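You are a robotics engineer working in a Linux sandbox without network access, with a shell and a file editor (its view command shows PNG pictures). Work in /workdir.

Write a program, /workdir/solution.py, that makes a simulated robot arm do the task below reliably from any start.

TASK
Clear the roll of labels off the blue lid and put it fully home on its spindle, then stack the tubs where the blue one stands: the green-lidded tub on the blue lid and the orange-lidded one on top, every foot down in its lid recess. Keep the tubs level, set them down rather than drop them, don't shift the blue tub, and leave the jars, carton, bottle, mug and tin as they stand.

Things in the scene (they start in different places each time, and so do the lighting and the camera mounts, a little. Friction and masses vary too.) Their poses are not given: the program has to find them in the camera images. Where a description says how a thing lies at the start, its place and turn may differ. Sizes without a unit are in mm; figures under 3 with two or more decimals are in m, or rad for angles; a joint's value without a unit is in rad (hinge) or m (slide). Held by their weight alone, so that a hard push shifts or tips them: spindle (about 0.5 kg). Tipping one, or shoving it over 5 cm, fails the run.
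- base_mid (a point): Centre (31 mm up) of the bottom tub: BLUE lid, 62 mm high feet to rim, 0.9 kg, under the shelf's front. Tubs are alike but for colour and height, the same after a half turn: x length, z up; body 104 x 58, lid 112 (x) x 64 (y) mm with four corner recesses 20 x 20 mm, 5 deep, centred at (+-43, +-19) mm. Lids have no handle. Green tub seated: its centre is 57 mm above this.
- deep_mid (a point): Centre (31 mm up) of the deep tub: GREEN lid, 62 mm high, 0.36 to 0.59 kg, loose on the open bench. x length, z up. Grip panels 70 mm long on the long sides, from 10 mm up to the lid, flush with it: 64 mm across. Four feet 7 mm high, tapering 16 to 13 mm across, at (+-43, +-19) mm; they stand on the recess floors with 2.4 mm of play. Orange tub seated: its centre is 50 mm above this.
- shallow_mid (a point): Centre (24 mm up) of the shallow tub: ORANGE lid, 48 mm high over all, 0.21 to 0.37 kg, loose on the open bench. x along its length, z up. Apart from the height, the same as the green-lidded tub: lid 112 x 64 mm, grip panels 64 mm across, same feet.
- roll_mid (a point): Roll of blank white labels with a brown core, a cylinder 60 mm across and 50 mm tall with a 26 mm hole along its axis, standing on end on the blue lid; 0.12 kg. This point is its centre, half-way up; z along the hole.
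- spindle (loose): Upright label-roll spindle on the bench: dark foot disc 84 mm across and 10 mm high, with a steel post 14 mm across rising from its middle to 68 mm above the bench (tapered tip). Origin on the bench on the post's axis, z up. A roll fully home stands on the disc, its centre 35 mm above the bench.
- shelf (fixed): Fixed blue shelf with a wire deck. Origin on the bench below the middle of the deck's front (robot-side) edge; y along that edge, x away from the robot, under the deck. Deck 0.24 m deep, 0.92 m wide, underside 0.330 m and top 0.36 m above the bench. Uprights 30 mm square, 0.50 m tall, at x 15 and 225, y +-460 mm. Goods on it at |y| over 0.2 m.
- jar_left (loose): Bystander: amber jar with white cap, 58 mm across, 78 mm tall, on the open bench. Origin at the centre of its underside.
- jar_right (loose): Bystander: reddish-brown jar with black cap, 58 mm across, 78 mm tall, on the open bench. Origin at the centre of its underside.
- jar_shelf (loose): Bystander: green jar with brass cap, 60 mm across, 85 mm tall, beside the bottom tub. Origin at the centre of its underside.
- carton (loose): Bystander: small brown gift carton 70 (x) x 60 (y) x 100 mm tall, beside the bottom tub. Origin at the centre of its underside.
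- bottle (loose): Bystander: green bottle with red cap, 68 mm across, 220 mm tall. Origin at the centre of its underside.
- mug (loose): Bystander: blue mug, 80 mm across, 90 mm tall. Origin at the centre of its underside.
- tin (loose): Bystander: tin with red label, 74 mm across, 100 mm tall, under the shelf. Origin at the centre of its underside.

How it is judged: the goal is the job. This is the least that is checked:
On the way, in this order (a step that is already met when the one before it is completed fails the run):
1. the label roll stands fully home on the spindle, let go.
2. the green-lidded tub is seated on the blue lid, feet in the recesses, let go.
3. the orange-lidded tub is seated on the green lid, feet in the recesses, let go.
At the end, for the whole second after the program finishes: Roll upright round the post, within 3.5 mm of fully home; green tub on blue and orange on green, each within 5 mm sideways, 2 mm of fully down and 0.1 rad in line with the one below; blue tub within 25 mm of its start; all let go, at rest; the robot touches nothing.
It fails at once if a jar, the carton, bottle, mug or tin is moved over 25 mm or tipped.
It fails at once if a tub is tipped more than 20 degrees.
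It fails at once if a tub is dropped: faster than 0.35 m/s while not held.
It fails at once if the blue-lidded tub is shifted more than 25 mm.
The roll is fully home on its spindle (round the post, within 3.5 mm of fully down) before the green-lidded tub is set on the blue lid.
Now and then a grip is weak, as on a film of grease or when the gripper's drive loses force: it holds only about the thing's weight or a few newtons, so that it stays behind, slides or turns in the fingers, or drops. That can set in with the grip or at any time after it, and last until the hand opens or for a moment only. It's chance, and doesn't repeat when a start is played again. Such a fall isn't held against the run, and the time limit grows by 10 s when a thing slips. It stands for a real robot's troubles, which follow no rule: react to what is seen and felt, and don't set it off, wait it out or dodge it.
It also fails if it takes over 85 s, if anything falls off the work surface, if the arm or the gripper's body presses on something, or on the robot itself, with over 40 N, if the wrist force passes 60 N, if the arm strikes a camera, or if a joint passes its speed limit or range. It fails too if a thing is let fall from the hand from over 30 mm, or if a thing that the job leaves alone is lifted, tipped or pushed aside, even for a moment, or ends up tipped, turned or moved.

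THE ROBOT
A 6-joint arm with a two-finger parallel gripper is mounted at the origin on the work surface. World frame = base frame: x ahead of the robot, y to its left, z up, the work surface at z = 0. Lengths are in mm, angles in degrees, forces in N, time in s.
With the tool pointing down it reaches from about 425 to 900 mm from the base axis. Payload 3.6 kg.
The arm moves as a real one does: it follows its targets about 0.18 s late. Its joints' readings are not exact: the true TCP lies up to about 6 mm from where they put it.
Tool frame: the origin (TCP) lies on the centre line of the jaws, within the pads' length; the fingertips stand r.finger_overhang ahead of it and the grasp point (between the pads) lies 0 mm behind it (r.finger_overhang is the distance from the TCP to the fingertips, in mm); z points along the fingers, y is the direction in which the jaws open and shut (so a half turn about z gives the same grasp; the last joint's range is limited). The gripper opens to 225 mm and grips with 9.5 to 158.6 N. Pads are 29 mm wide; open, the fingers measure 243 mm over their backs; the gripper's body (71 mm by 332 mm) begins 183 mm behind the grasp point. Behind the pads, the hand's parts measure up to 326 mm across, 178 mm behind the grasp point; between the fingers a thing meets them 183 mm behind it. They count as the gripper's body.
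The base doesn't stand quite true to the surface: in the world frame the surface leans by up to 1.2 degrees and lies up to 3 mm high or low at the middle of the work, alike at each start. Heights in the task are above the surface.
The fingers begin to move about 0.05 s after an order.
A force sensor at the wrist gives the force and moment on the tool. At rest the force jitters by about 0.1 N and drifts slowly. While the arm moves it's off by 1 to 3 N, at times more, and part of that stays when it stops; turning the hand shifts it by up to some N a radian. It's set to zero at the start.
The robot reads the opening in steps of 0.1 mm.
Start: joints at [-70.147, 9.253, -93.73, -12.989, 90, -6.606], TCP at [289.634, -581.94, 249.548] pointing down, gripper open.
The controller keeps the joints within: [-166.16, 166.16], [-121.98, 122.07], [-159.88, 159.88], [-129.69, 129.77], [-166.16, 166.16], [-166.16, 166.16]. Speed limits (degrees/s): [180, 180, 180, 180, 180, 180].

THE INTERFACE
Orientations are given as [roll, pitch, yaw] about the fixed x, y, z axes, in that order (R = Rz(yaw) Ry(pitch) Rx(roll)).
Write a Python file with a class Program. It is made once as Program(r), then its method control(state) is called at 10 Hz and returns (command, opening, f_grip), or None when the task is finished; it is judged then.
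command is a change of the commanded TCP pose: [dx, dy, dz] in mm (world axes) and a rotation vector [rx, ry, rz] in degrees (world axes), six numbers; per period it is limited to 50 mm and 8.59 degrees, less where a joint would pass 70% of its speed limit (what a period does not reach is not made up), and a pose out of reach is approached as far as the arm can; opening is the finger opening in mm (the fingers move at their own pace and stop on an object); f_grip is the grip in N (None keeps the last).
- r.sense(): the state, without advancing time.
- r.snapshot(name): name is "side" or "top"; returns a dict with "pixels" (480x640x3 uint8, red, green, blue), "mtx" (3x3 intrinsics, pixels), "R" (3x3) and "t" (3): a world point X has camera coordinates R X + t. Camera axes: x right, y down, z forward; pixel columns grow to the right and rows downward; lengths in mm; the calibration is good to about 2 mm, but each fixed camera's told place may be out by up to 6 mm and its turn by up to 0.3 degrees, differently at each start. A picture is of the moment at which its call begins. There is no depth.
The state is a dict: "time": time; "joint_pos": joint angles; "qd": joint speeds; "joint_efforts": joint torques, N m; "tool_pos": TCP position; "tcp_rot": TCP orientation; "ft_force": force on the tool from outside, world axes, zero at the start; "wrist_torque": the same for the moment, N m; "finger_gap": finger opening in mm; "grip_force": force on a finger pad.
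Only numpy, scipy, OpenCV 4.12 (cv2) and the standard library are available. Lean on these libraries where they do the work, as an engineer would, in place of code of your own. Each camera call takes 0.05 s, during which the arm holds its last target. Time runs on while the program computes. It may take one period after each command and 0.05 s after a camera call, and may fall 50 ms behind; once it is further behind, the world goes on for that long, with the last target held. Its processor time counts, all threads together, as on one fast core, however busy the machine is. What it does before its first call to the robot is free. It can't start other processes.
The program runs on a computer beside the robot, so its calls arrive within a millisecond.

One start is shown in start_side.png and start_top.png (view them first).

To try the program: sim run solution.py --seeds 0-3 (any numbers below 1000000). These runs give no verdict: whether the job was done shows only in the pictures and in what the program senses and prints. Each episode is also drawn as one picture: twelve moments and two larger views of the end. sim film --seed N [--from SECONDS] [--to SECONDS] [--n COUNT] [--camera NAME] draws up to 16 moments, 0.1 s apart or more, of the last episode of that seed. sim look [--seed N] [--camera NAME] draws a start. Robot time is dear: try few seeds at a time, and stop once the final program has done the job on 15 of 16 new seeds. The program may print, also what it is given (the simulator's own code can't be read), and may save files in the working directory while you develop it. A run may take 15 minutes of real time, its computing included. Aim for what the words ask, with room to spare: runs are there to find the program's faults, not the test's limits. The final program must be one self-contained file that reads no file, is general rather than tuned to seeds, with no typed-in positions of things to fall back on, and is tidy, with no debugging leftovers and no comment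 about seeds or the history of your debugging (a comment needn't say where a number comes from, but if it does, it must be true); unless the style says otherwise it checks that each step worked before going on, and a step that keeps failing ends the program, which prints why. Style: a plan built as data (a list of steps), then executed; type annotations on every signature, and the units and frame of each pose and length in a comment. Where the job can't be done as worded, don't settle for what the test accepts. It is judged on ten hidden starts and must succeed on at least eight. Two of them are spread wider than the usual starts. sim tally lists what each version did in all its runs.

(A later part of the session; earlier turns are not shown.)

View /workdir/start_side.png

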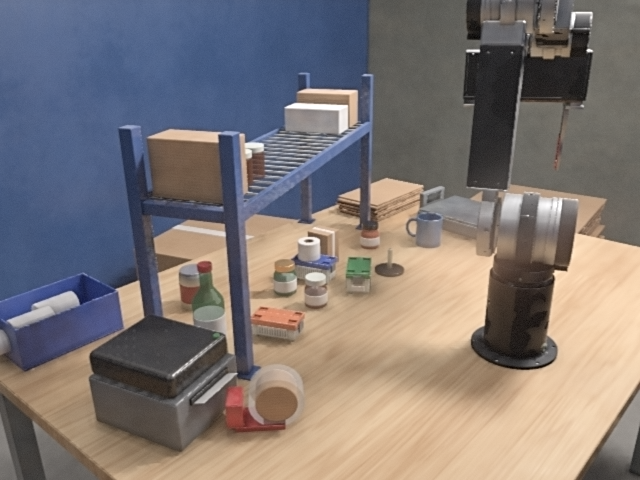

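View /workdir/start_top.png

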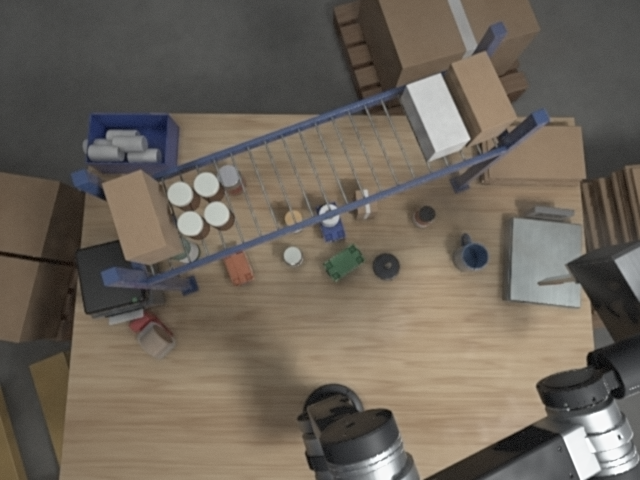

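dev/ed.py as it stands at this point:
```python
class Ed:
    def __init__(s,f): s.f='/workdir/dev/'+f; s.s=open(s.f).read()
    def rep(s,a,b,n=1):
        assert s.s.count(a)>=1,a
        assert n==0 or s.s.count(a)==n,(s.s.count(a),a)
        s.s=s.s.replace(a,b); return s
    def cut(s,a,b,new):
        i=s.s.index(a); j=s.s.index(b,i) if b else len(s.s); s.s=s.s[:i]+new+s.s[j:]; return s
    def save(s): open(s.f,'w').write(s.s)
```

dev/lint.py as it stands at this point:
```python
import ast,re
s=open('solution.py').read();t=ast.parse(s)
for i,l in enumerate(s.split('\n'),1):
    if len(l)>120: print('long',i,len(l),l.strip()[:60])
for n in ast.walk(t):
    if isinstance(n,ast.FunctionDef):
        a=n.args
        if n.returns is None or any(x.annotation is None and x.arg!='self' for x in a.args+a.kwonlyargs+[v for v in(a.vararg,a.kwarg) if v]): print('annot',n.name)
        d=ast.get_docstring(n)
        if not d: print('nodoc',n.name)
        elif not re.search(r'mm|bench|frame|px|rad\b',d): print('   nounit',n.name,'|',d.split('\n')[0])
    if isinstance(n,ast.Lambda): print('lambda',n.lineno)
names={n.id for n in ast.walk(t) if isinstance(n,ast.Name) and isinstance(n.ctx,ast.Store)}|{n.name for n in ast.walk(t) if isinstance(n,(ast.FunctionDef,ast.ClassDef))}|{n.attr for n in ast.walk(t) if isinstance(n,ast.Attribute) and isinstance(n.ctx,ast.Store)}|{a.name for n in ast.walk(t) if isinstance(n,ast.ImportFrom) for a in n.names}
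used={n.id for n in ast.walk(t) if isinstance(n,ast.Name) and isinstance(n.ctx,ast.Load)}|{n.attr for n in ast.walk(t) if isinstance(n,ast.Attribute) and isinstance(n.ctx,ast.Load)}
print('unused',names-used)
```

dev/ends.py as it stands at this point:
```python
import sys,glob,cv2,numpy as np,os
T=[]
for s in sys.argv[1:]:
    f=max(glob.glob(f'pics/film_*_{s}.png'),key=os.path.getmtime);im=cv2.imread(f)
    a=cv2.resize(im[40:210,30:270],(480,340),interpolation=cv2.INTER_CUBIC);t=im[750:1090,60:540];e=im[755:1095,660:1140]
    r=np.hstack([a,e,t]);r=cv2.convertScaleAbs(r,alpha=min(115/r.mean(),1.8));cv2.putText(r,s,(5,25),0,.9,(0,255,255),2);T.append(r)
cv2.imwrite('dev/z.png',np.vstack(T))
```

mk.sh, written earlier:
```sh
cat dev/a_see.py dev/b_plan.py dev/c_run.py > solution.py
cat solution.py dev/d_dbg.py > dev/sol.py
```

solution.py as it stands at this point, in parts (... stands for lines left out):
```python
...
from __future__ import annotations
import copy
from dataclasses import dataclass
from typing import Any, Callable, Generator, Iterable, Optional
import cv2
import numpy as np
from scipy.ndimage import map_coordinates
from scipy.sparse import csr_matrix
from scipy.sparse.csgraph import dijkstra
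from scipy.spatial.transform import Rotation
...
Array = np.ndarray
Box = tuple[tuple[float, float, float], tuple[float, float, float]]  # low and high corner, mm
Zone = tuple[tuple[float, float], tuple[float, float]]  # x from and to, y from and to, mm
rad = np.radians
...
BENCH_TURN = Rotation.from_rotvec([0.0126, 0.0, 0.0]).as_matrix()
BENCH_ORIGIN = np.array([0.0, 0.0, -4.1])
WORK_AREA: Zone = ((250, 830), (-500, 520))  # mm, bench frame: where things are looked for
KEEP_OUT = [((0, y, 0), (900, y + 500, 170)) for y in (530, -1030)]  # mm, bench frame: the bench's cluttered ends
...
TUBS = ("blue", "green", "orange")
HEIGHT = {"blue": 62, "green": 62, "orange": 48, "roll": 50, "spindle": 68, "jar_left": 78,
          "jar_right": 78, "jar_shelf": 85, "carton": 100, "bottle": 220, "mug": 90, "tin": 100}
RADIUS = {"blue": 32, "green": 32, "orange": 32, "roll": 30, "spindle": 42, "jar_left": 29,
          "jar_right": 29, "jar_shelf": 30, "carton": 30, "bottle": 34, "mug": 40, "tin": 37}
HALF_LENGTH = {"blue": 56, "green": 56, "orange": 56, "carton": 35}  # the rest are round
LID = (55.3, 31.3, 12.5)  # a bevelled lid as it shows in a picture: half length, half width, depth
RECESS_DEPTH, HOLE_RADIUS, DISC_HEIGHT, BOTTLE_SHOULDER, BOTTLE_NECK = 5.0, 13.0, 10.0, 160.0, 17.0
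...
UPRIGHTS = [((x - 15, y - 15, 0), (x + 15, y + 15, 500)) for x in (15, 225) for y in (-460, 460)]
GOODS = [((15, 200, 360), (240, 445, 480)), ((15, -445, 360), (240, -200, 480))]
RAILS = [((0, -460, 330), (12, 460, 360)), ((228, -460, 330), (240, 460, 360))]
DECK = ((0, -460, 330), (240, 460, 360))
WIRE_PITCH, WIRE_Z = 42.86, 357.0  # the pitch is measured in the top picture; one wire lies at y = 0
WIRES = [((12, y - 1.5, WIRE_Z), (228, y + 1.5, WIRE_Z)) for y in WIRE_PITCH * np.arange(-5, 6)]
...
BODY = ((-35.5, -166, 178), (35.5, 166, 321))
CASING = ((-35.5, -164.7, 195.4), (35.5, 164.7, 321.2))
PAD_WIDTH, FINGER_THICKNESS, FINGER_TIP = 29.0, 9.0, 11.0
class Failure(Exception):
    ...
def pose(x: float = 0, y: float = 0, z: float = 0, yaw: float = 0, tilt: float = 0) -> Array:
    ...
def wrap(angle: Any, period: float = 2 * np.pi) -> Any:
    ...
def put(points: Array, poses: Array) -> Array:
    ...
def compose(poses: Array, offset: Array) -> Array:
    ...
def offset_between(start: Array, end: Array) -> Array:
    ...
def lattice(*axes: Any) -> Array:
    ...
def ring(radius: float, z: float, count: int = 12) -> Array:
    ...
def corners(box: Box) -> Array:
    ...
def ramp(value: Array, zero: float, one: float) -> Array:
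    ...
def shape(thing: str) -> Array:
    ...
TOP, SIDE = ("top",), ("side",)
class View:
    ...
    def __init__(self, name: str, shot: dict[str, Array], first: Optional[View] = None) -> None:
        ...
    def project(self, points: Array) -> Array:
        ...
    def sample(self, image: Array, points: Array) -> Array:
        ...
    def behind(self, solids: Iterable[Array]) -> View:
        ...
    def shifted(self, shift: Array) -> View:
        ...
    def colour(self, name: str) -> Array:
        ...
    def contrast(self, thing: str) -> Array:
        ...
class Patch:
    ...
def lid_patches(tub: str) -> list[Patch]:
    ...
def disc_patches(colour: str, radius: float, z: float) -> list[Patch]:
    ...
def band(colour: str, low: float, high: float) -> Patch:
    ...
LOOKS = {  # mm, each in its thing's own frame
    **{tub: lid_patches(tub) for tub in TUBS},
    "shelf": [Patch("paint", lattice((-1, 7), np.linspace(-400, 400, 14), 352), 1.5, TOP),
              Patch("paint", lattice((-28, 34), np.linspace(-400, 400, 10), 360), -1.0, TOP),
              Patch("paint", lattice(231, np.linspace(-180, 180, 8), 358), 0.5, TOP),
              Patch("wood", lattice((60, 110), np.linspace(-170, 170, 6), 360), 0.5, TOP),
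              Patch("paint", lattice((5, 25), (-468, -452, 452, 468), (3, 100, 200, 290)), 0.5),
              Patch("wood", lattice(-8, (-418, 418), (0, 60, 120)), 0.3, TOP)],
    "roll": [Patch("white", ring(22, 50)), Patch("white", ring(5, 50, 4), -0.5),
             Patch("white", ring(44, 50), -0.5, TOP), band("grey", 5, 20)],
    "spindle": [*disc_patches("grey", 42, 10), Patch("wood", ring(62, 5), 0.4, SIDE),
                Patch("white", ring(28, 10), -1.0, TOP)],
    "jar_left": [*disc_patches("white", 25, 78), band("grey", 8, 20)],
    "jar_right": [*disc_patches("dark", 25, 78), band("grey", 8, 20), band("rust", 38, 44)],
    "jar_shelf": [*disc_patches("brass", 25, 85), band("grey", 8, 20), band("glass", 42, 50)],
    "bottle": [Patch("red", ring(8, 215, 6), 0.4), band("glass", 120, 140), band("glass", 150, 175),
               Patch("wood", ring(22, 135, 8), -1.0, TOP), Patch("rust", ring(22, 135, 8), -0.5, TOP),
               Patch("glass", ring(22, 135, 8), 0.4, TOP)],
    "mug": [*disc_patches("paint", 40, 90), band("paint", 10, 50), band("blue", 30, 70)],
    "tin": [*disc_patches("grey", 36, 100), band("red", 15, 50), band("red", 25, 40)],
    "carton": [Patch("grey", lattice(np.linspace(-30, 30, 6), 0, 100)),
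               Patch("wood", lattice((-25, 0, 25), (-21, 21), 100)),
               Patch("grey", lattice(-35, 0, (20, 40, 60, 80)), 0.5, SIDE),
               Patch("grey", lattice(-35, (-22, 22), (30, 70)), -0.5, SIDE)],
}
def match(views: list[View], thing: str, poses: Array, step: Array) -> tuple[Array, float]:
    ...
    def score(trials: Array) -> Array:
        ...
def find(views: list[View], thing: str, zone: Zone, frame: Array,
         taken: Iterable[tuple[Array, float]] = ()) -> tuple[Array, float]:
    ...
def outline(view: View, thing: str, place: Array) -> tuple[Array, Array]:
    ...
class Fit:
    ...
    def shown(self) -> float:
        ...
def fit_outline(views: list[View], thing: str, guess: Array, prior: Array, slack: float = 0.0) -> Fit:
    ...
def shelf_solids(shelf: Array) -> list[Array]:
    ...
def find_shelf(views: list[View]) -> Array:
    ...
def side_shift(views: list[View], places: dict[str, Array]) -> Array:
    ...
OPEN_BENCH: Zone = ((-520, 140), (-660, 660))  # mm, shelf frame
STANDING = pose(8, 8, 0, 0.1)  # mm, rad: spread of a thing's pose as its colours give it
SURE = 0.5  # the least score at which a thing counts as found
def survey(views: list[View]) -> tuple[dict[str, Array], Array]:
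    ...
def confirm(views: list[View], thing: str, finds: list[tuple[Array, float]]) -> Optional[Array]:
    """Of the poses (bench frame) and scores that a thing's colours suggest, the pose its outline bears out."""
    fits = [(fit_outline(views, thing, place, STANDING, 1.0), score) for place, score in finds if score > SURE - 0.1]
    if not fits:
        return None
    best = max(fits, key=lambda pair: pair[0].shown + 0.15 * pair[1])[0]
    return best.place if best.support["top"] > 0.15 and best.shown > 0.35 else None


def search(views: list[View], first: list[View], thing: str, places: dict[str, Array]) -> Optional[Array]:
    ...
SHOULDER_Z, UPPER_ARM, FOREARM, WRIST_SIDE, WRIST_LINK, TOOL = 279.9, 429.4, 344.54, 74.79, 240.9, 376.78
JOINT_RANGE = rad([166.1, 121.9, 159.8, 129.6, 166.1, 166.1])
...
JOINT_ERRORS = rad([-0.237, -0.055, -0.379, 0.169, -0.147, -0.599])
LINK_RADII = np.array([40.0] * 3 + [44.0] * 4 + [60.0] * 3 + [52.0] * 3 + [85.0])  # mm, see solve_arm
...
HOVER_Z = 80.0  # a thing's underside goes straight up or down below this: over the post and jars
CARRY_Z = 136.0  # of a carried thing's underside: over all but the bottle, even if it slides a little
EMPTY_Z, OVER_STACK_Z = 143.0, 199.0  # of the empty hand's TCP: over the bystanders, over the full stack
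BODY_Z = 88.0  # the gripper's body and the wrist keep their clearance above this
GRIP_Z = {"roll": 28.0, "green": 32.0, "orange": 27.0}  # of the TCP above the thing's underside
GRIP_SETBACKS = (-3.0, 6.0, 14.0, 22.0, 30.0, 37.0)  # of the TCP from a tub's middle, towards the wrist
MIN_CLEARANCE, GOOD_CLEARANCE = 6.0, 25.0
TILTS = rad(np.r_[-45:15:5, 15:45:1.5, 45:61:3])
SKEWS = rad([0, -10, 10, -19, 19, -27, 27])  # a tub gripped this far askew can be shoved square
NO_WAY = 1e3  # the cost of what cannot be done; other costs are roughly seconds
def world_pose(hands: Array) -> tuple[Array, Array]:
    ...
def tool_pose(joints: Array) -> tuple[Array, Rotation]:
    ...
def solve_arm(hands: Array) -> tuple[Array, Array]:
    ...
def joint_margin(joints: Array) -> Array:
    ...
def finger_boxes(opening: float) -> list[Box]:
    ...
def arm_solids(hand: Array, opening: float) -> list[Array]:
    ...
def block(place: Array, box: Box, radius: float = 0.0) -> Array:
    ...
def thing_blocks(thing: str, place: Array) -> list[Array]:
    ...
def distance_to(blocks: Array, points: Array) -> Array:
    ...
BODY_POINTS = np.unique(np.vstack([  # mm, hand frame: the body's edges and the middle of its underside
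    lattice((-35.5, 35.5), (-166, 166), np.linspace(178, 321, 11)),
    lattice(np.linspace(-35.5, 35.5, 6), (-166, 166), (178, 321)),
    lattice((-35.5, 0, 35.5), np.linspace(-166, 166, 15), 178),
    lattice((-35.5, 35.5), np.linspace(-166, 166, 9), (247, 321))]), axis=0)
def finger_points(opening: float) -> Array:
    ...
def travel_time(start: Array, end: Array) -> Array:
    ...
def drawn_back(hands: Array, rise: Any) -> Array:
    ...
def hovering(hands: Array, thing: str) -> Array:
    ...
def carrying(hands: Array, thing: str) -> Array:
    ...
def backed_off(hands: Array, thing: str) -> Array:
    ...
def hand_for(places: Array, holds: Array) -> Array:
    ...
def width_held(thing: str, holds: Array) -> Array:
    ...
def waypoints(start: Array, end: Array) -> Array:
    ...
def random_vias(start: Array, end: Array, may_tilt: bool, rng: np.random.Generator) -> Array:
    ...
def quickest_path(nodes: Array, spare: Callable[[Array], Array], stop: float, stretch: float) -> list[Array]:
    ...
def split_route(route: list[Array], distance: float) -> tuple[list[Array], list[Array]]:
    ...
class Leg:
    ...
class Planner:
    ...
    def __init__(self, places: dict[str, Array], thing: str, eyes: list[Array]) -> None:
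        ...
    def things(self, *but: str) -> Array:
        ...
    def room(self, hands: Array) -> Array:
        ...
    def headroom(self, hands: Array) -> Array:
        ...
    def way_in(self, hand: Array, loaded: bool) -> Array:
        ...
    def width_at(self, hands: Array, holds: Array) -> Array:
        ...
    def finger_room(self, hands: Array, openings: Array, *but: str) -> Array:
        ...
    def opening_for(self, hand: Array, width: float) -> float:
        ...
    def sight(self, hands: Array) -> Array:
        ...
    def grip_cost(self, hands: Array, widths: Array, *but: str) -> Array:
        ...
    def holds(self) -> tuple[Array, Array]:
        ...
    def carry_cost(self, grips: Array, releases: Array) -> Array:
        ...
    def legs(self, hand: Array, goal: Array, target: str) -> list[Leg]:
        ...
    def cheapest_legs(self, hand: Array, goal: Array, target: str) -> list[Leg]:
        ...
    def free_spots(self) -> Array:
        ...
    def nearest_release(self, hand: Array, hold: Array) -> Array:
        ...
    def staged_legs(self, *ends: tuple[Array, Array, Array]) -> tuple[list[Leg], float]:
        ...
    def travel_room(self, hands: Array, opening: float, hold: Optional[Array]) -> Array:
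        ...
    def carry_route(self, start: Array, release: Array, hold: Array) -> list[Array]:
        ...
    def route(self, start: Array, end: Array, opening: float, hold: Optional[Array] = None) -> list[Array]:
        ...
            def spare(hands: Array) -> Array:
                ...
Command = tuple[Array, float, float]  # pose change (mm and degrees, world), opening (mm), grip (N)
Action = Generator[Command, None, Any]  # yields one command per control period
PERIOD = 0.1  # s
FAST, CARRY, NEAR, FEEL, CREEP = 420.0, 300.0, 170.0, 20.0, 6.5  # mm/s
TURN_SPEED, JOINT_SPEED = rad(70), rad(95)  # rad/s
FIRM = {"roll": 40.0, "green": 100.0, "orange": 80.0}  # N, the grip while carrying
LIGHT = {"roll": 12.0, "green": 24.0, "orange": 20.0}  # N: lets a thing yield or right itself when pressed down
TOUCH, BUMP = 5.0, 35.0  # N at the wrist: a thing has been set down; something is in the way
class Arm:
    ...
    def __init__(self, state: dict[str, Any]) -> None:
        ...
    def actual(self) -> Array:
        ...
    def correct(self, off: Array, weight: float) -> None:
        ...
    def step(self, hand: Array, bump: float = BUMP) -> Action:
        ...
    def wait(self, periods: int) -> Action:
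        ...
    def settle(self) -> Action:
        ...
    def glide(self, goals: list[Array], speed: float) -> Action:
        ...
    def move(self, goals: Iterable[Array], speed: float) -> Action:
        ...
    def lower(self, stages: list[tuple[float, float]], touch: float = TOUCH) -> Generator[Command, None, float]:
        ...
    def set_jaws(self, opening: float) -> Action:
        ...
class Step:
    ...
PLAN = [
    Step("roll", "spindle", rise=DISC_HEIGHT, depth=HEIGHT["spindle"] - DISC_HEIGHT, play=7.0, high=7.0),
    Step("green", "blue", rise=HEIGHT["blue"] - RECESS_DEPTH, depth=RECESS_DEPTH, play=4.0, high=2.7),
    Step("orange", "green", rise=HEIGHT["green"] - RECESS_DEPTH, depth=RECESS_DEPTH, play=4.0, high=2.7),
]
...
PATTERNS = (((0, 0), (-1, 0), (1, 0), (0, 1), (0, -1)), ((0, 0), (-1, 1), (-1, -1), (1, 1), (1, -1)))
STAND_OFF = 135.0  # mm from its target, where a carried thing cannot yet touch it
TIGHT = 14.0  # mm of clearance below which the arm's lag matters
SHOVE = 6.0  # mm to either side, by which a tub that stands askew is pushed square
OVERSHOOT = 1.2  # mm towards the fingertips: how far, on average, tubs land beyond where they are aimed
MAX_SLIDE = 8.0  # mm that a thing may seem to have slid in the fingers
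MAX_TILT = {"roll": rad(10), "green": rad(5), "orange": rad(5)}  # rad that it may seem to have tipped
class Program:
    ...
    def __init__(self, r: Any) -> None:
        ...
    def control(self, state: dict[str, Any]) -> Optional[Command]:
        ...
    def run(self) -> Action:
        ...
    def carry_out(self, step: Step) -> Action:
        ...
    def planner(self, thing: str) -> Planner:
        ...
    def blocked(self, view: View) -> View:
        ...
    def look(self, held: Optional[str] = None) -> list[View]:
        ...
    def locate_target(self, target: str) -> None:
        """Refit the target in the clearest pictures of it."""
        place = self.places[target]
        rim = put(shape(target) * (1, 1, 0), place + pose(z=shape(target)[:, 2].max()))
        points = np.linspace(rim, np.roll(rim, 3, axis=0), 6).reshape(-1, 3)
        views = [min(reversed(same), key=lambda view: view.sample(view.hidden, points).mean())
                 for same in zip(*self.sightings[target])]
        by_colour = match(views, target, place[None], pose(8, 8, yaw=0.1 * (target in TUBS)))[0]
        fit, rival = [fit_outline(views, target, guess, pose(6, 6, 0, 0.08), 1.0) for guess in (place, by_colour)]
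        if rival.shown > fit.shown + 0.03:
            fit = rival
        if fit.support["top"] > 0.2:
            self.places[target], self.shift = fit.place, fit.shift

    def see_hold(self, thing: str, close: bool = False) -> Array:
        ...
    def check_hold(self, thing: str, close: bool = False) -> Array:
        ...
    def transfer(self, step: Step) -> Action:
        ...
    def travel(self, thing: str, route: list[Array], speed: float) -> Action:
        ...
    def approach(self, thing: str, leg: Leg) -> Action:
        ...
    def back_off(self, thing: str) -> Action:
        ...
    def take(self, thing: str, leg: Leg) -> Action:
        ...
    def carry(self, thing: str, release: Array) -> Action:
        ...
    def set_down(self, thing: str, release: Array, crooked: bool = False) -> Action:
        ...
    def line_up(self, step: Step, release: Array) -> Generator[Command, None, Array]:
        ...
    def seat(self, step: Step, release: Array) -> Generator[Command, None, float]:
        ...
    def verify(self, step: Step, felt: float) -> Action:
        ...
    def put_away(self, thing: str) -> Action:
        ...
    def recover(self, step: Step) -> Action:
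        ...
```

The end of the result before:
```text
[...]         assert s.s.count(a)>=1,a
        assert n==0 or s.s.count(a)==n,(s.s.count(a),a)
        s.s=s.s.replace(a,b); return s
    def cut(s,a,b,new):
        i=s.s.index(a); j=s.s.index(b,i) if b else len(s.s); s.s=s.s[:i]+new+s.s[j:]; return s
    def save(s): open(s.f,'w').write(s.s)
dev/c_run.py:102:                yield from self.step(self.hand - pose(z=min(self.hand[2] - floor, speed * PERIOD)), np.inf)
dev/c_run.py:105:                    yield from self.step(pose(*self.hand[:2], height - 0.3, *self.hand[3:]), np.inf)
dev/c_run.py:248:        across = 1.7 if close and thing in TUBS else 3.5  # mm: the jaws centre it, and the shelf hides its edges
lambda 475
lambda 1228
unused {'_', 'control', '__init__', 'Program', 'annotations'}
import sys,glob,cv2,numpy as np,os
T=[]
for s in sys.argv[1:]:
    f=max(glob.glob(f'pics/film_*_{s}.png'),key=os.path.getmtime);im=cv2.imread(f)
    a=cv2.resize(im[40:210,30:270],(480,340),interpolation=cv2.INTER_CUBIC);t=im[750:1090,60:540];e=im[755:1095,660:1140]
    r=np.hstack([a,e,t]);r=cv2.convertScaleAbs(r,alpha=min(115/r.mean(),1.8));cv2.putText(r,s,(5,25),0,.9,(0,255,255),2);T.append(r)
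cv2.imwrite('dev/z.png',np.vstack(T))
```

```bash
cd /workdir && export OMP_NUM_THREADS=1 OPENBLAS_NUM_THREADS=1; python3 - <<'E'
import sys; sys.path.insert(0,'dev')
from ed import Ed
Ed('a_see.py').rep("best = max(fits, key=lambda pair: pair[0].shown + 0.15 * pair[1])[0]","best = fits[np.argmax([fit.shown + 0.15 * score for fit, score in fits])][0]").save()
Ed('c_run.py').rep('''        views = [min(reversed(same), key=lambda view: view.sample(view.hidden, points).mean())
                 for same in zip(*self.sightings[target])]
''','''        views = [same[np.argmin([view.sample(view.hidden, points).mean() for view in same])]
                 for same in zip(*reversed(self.sightings[target]))]
''').save()
E
sh dev/mk.sh; python3 dev/lint.py | grep -v nounit; sim run solution.py --seeds 100-103 | tee -a dev/final_logs.txt | cut -c1-170; python3 dev/ends.py 100 101 102 103
```

View /workdir/dev/z.png

```text
unused {'control', '__init__', 'annotations', '_', 'Program'}
seed 100: ran (60.3 s, 1.4 s of it while the program computed)
  peaks (forces smoothed over 0.04 s; joint_speed as a share of its limit): {'wrist_N': 10.22, 'joint_speed': 0.51}
  printed:
    13.9 s: roll is on spindle: 1.1 mm aside, 0.6 mm high, 96% of its outline seen.
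    35.6 s: green is on blue: 1.6 mm aside, -1.0 mm high, 68% of its outline seen.
    59.0 s: orange is on green: 2.8 mm aside, 0.8 mm high, 60% of its outline seen.
    Done: the roll is home and the tubs are stacked.
seed 101: ran (53.39 s, 1.49 s of it while the program computed)
  peaks (forces smoothed over 0.04 s; joint_speed as a share of its limit): {'wrist_N': 13.29, 'joint_speed': 0.5}
  printed:
    16.7 s: roll is on spindle: 2.2 mm aside, 0.6 mm high, 92% of its outline seen.
    30.5 s: green is on blue: 2.4 mm aside, -0.1 mm high, 62% of its outline seen.
    52.0 s: orange is on green: 0.7 mm aside, -0.4 mm high, 64% of its outline seen.
    Done: the roll is home and the tubs are stacked.
seed 102: ran (42.49 s, 1.09 s of it while the program computed)
  peaks (forces smoothed over 0.04 s; joint_speed as a share of its limit): {'wrist_N': 11.57, 'joint_speed': 0.5}
  printed:
    14.3 s: roll is on spindle: 0.8 mm aside, -0.1 mm high, 77% of its outline seen.
    28.5 s: green is on blue: 1.2 mm aside, -1.9 mm high, 52% of its outline seen.
    41.1 s: orange is on green: 0.5 mm aside, -0.1 mm high, 45% of its outline seen.
    Done: the roll is home and the tubs are stacked.
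seed 103: ran (76.39 s, 1.69 s of it while the program computed)
  peaks (forces smoothed over 0.04 s; joint_speed as a share of its limit): {'wrist_N': 18.44, 'joint_speed': 0.51}
  printed:
    14.3 s: roll is on spindle: 1.3 mm aside, 0.8 mm high, 77% of its outline seen.
    40.7 s: green is on blue: 5.0 mm aside, -0.6 mm high, 55% of its outline seen.
    52.6 s: orange on green, try 1: the grip has gone weak.
    59.1 s: orange on green, try 2: the grip has gone weak.
    75.0 s: orange is on green: 1.0 mm aside, -0.3 mm high, 58% of its outline seen.
    Done: the roll is home and the tubs are stacked.
seed 100 drawn, picture: /workdir/pics/film_167_100.png
seed 101 drawn, picture: /workdir/pics/film_167_101.png
seed 102 drawn, picture: /workdir/pics/film_167_102.png
seed 103 drawn, picture: /workdir/pics/film_167_103.png
4 run
```

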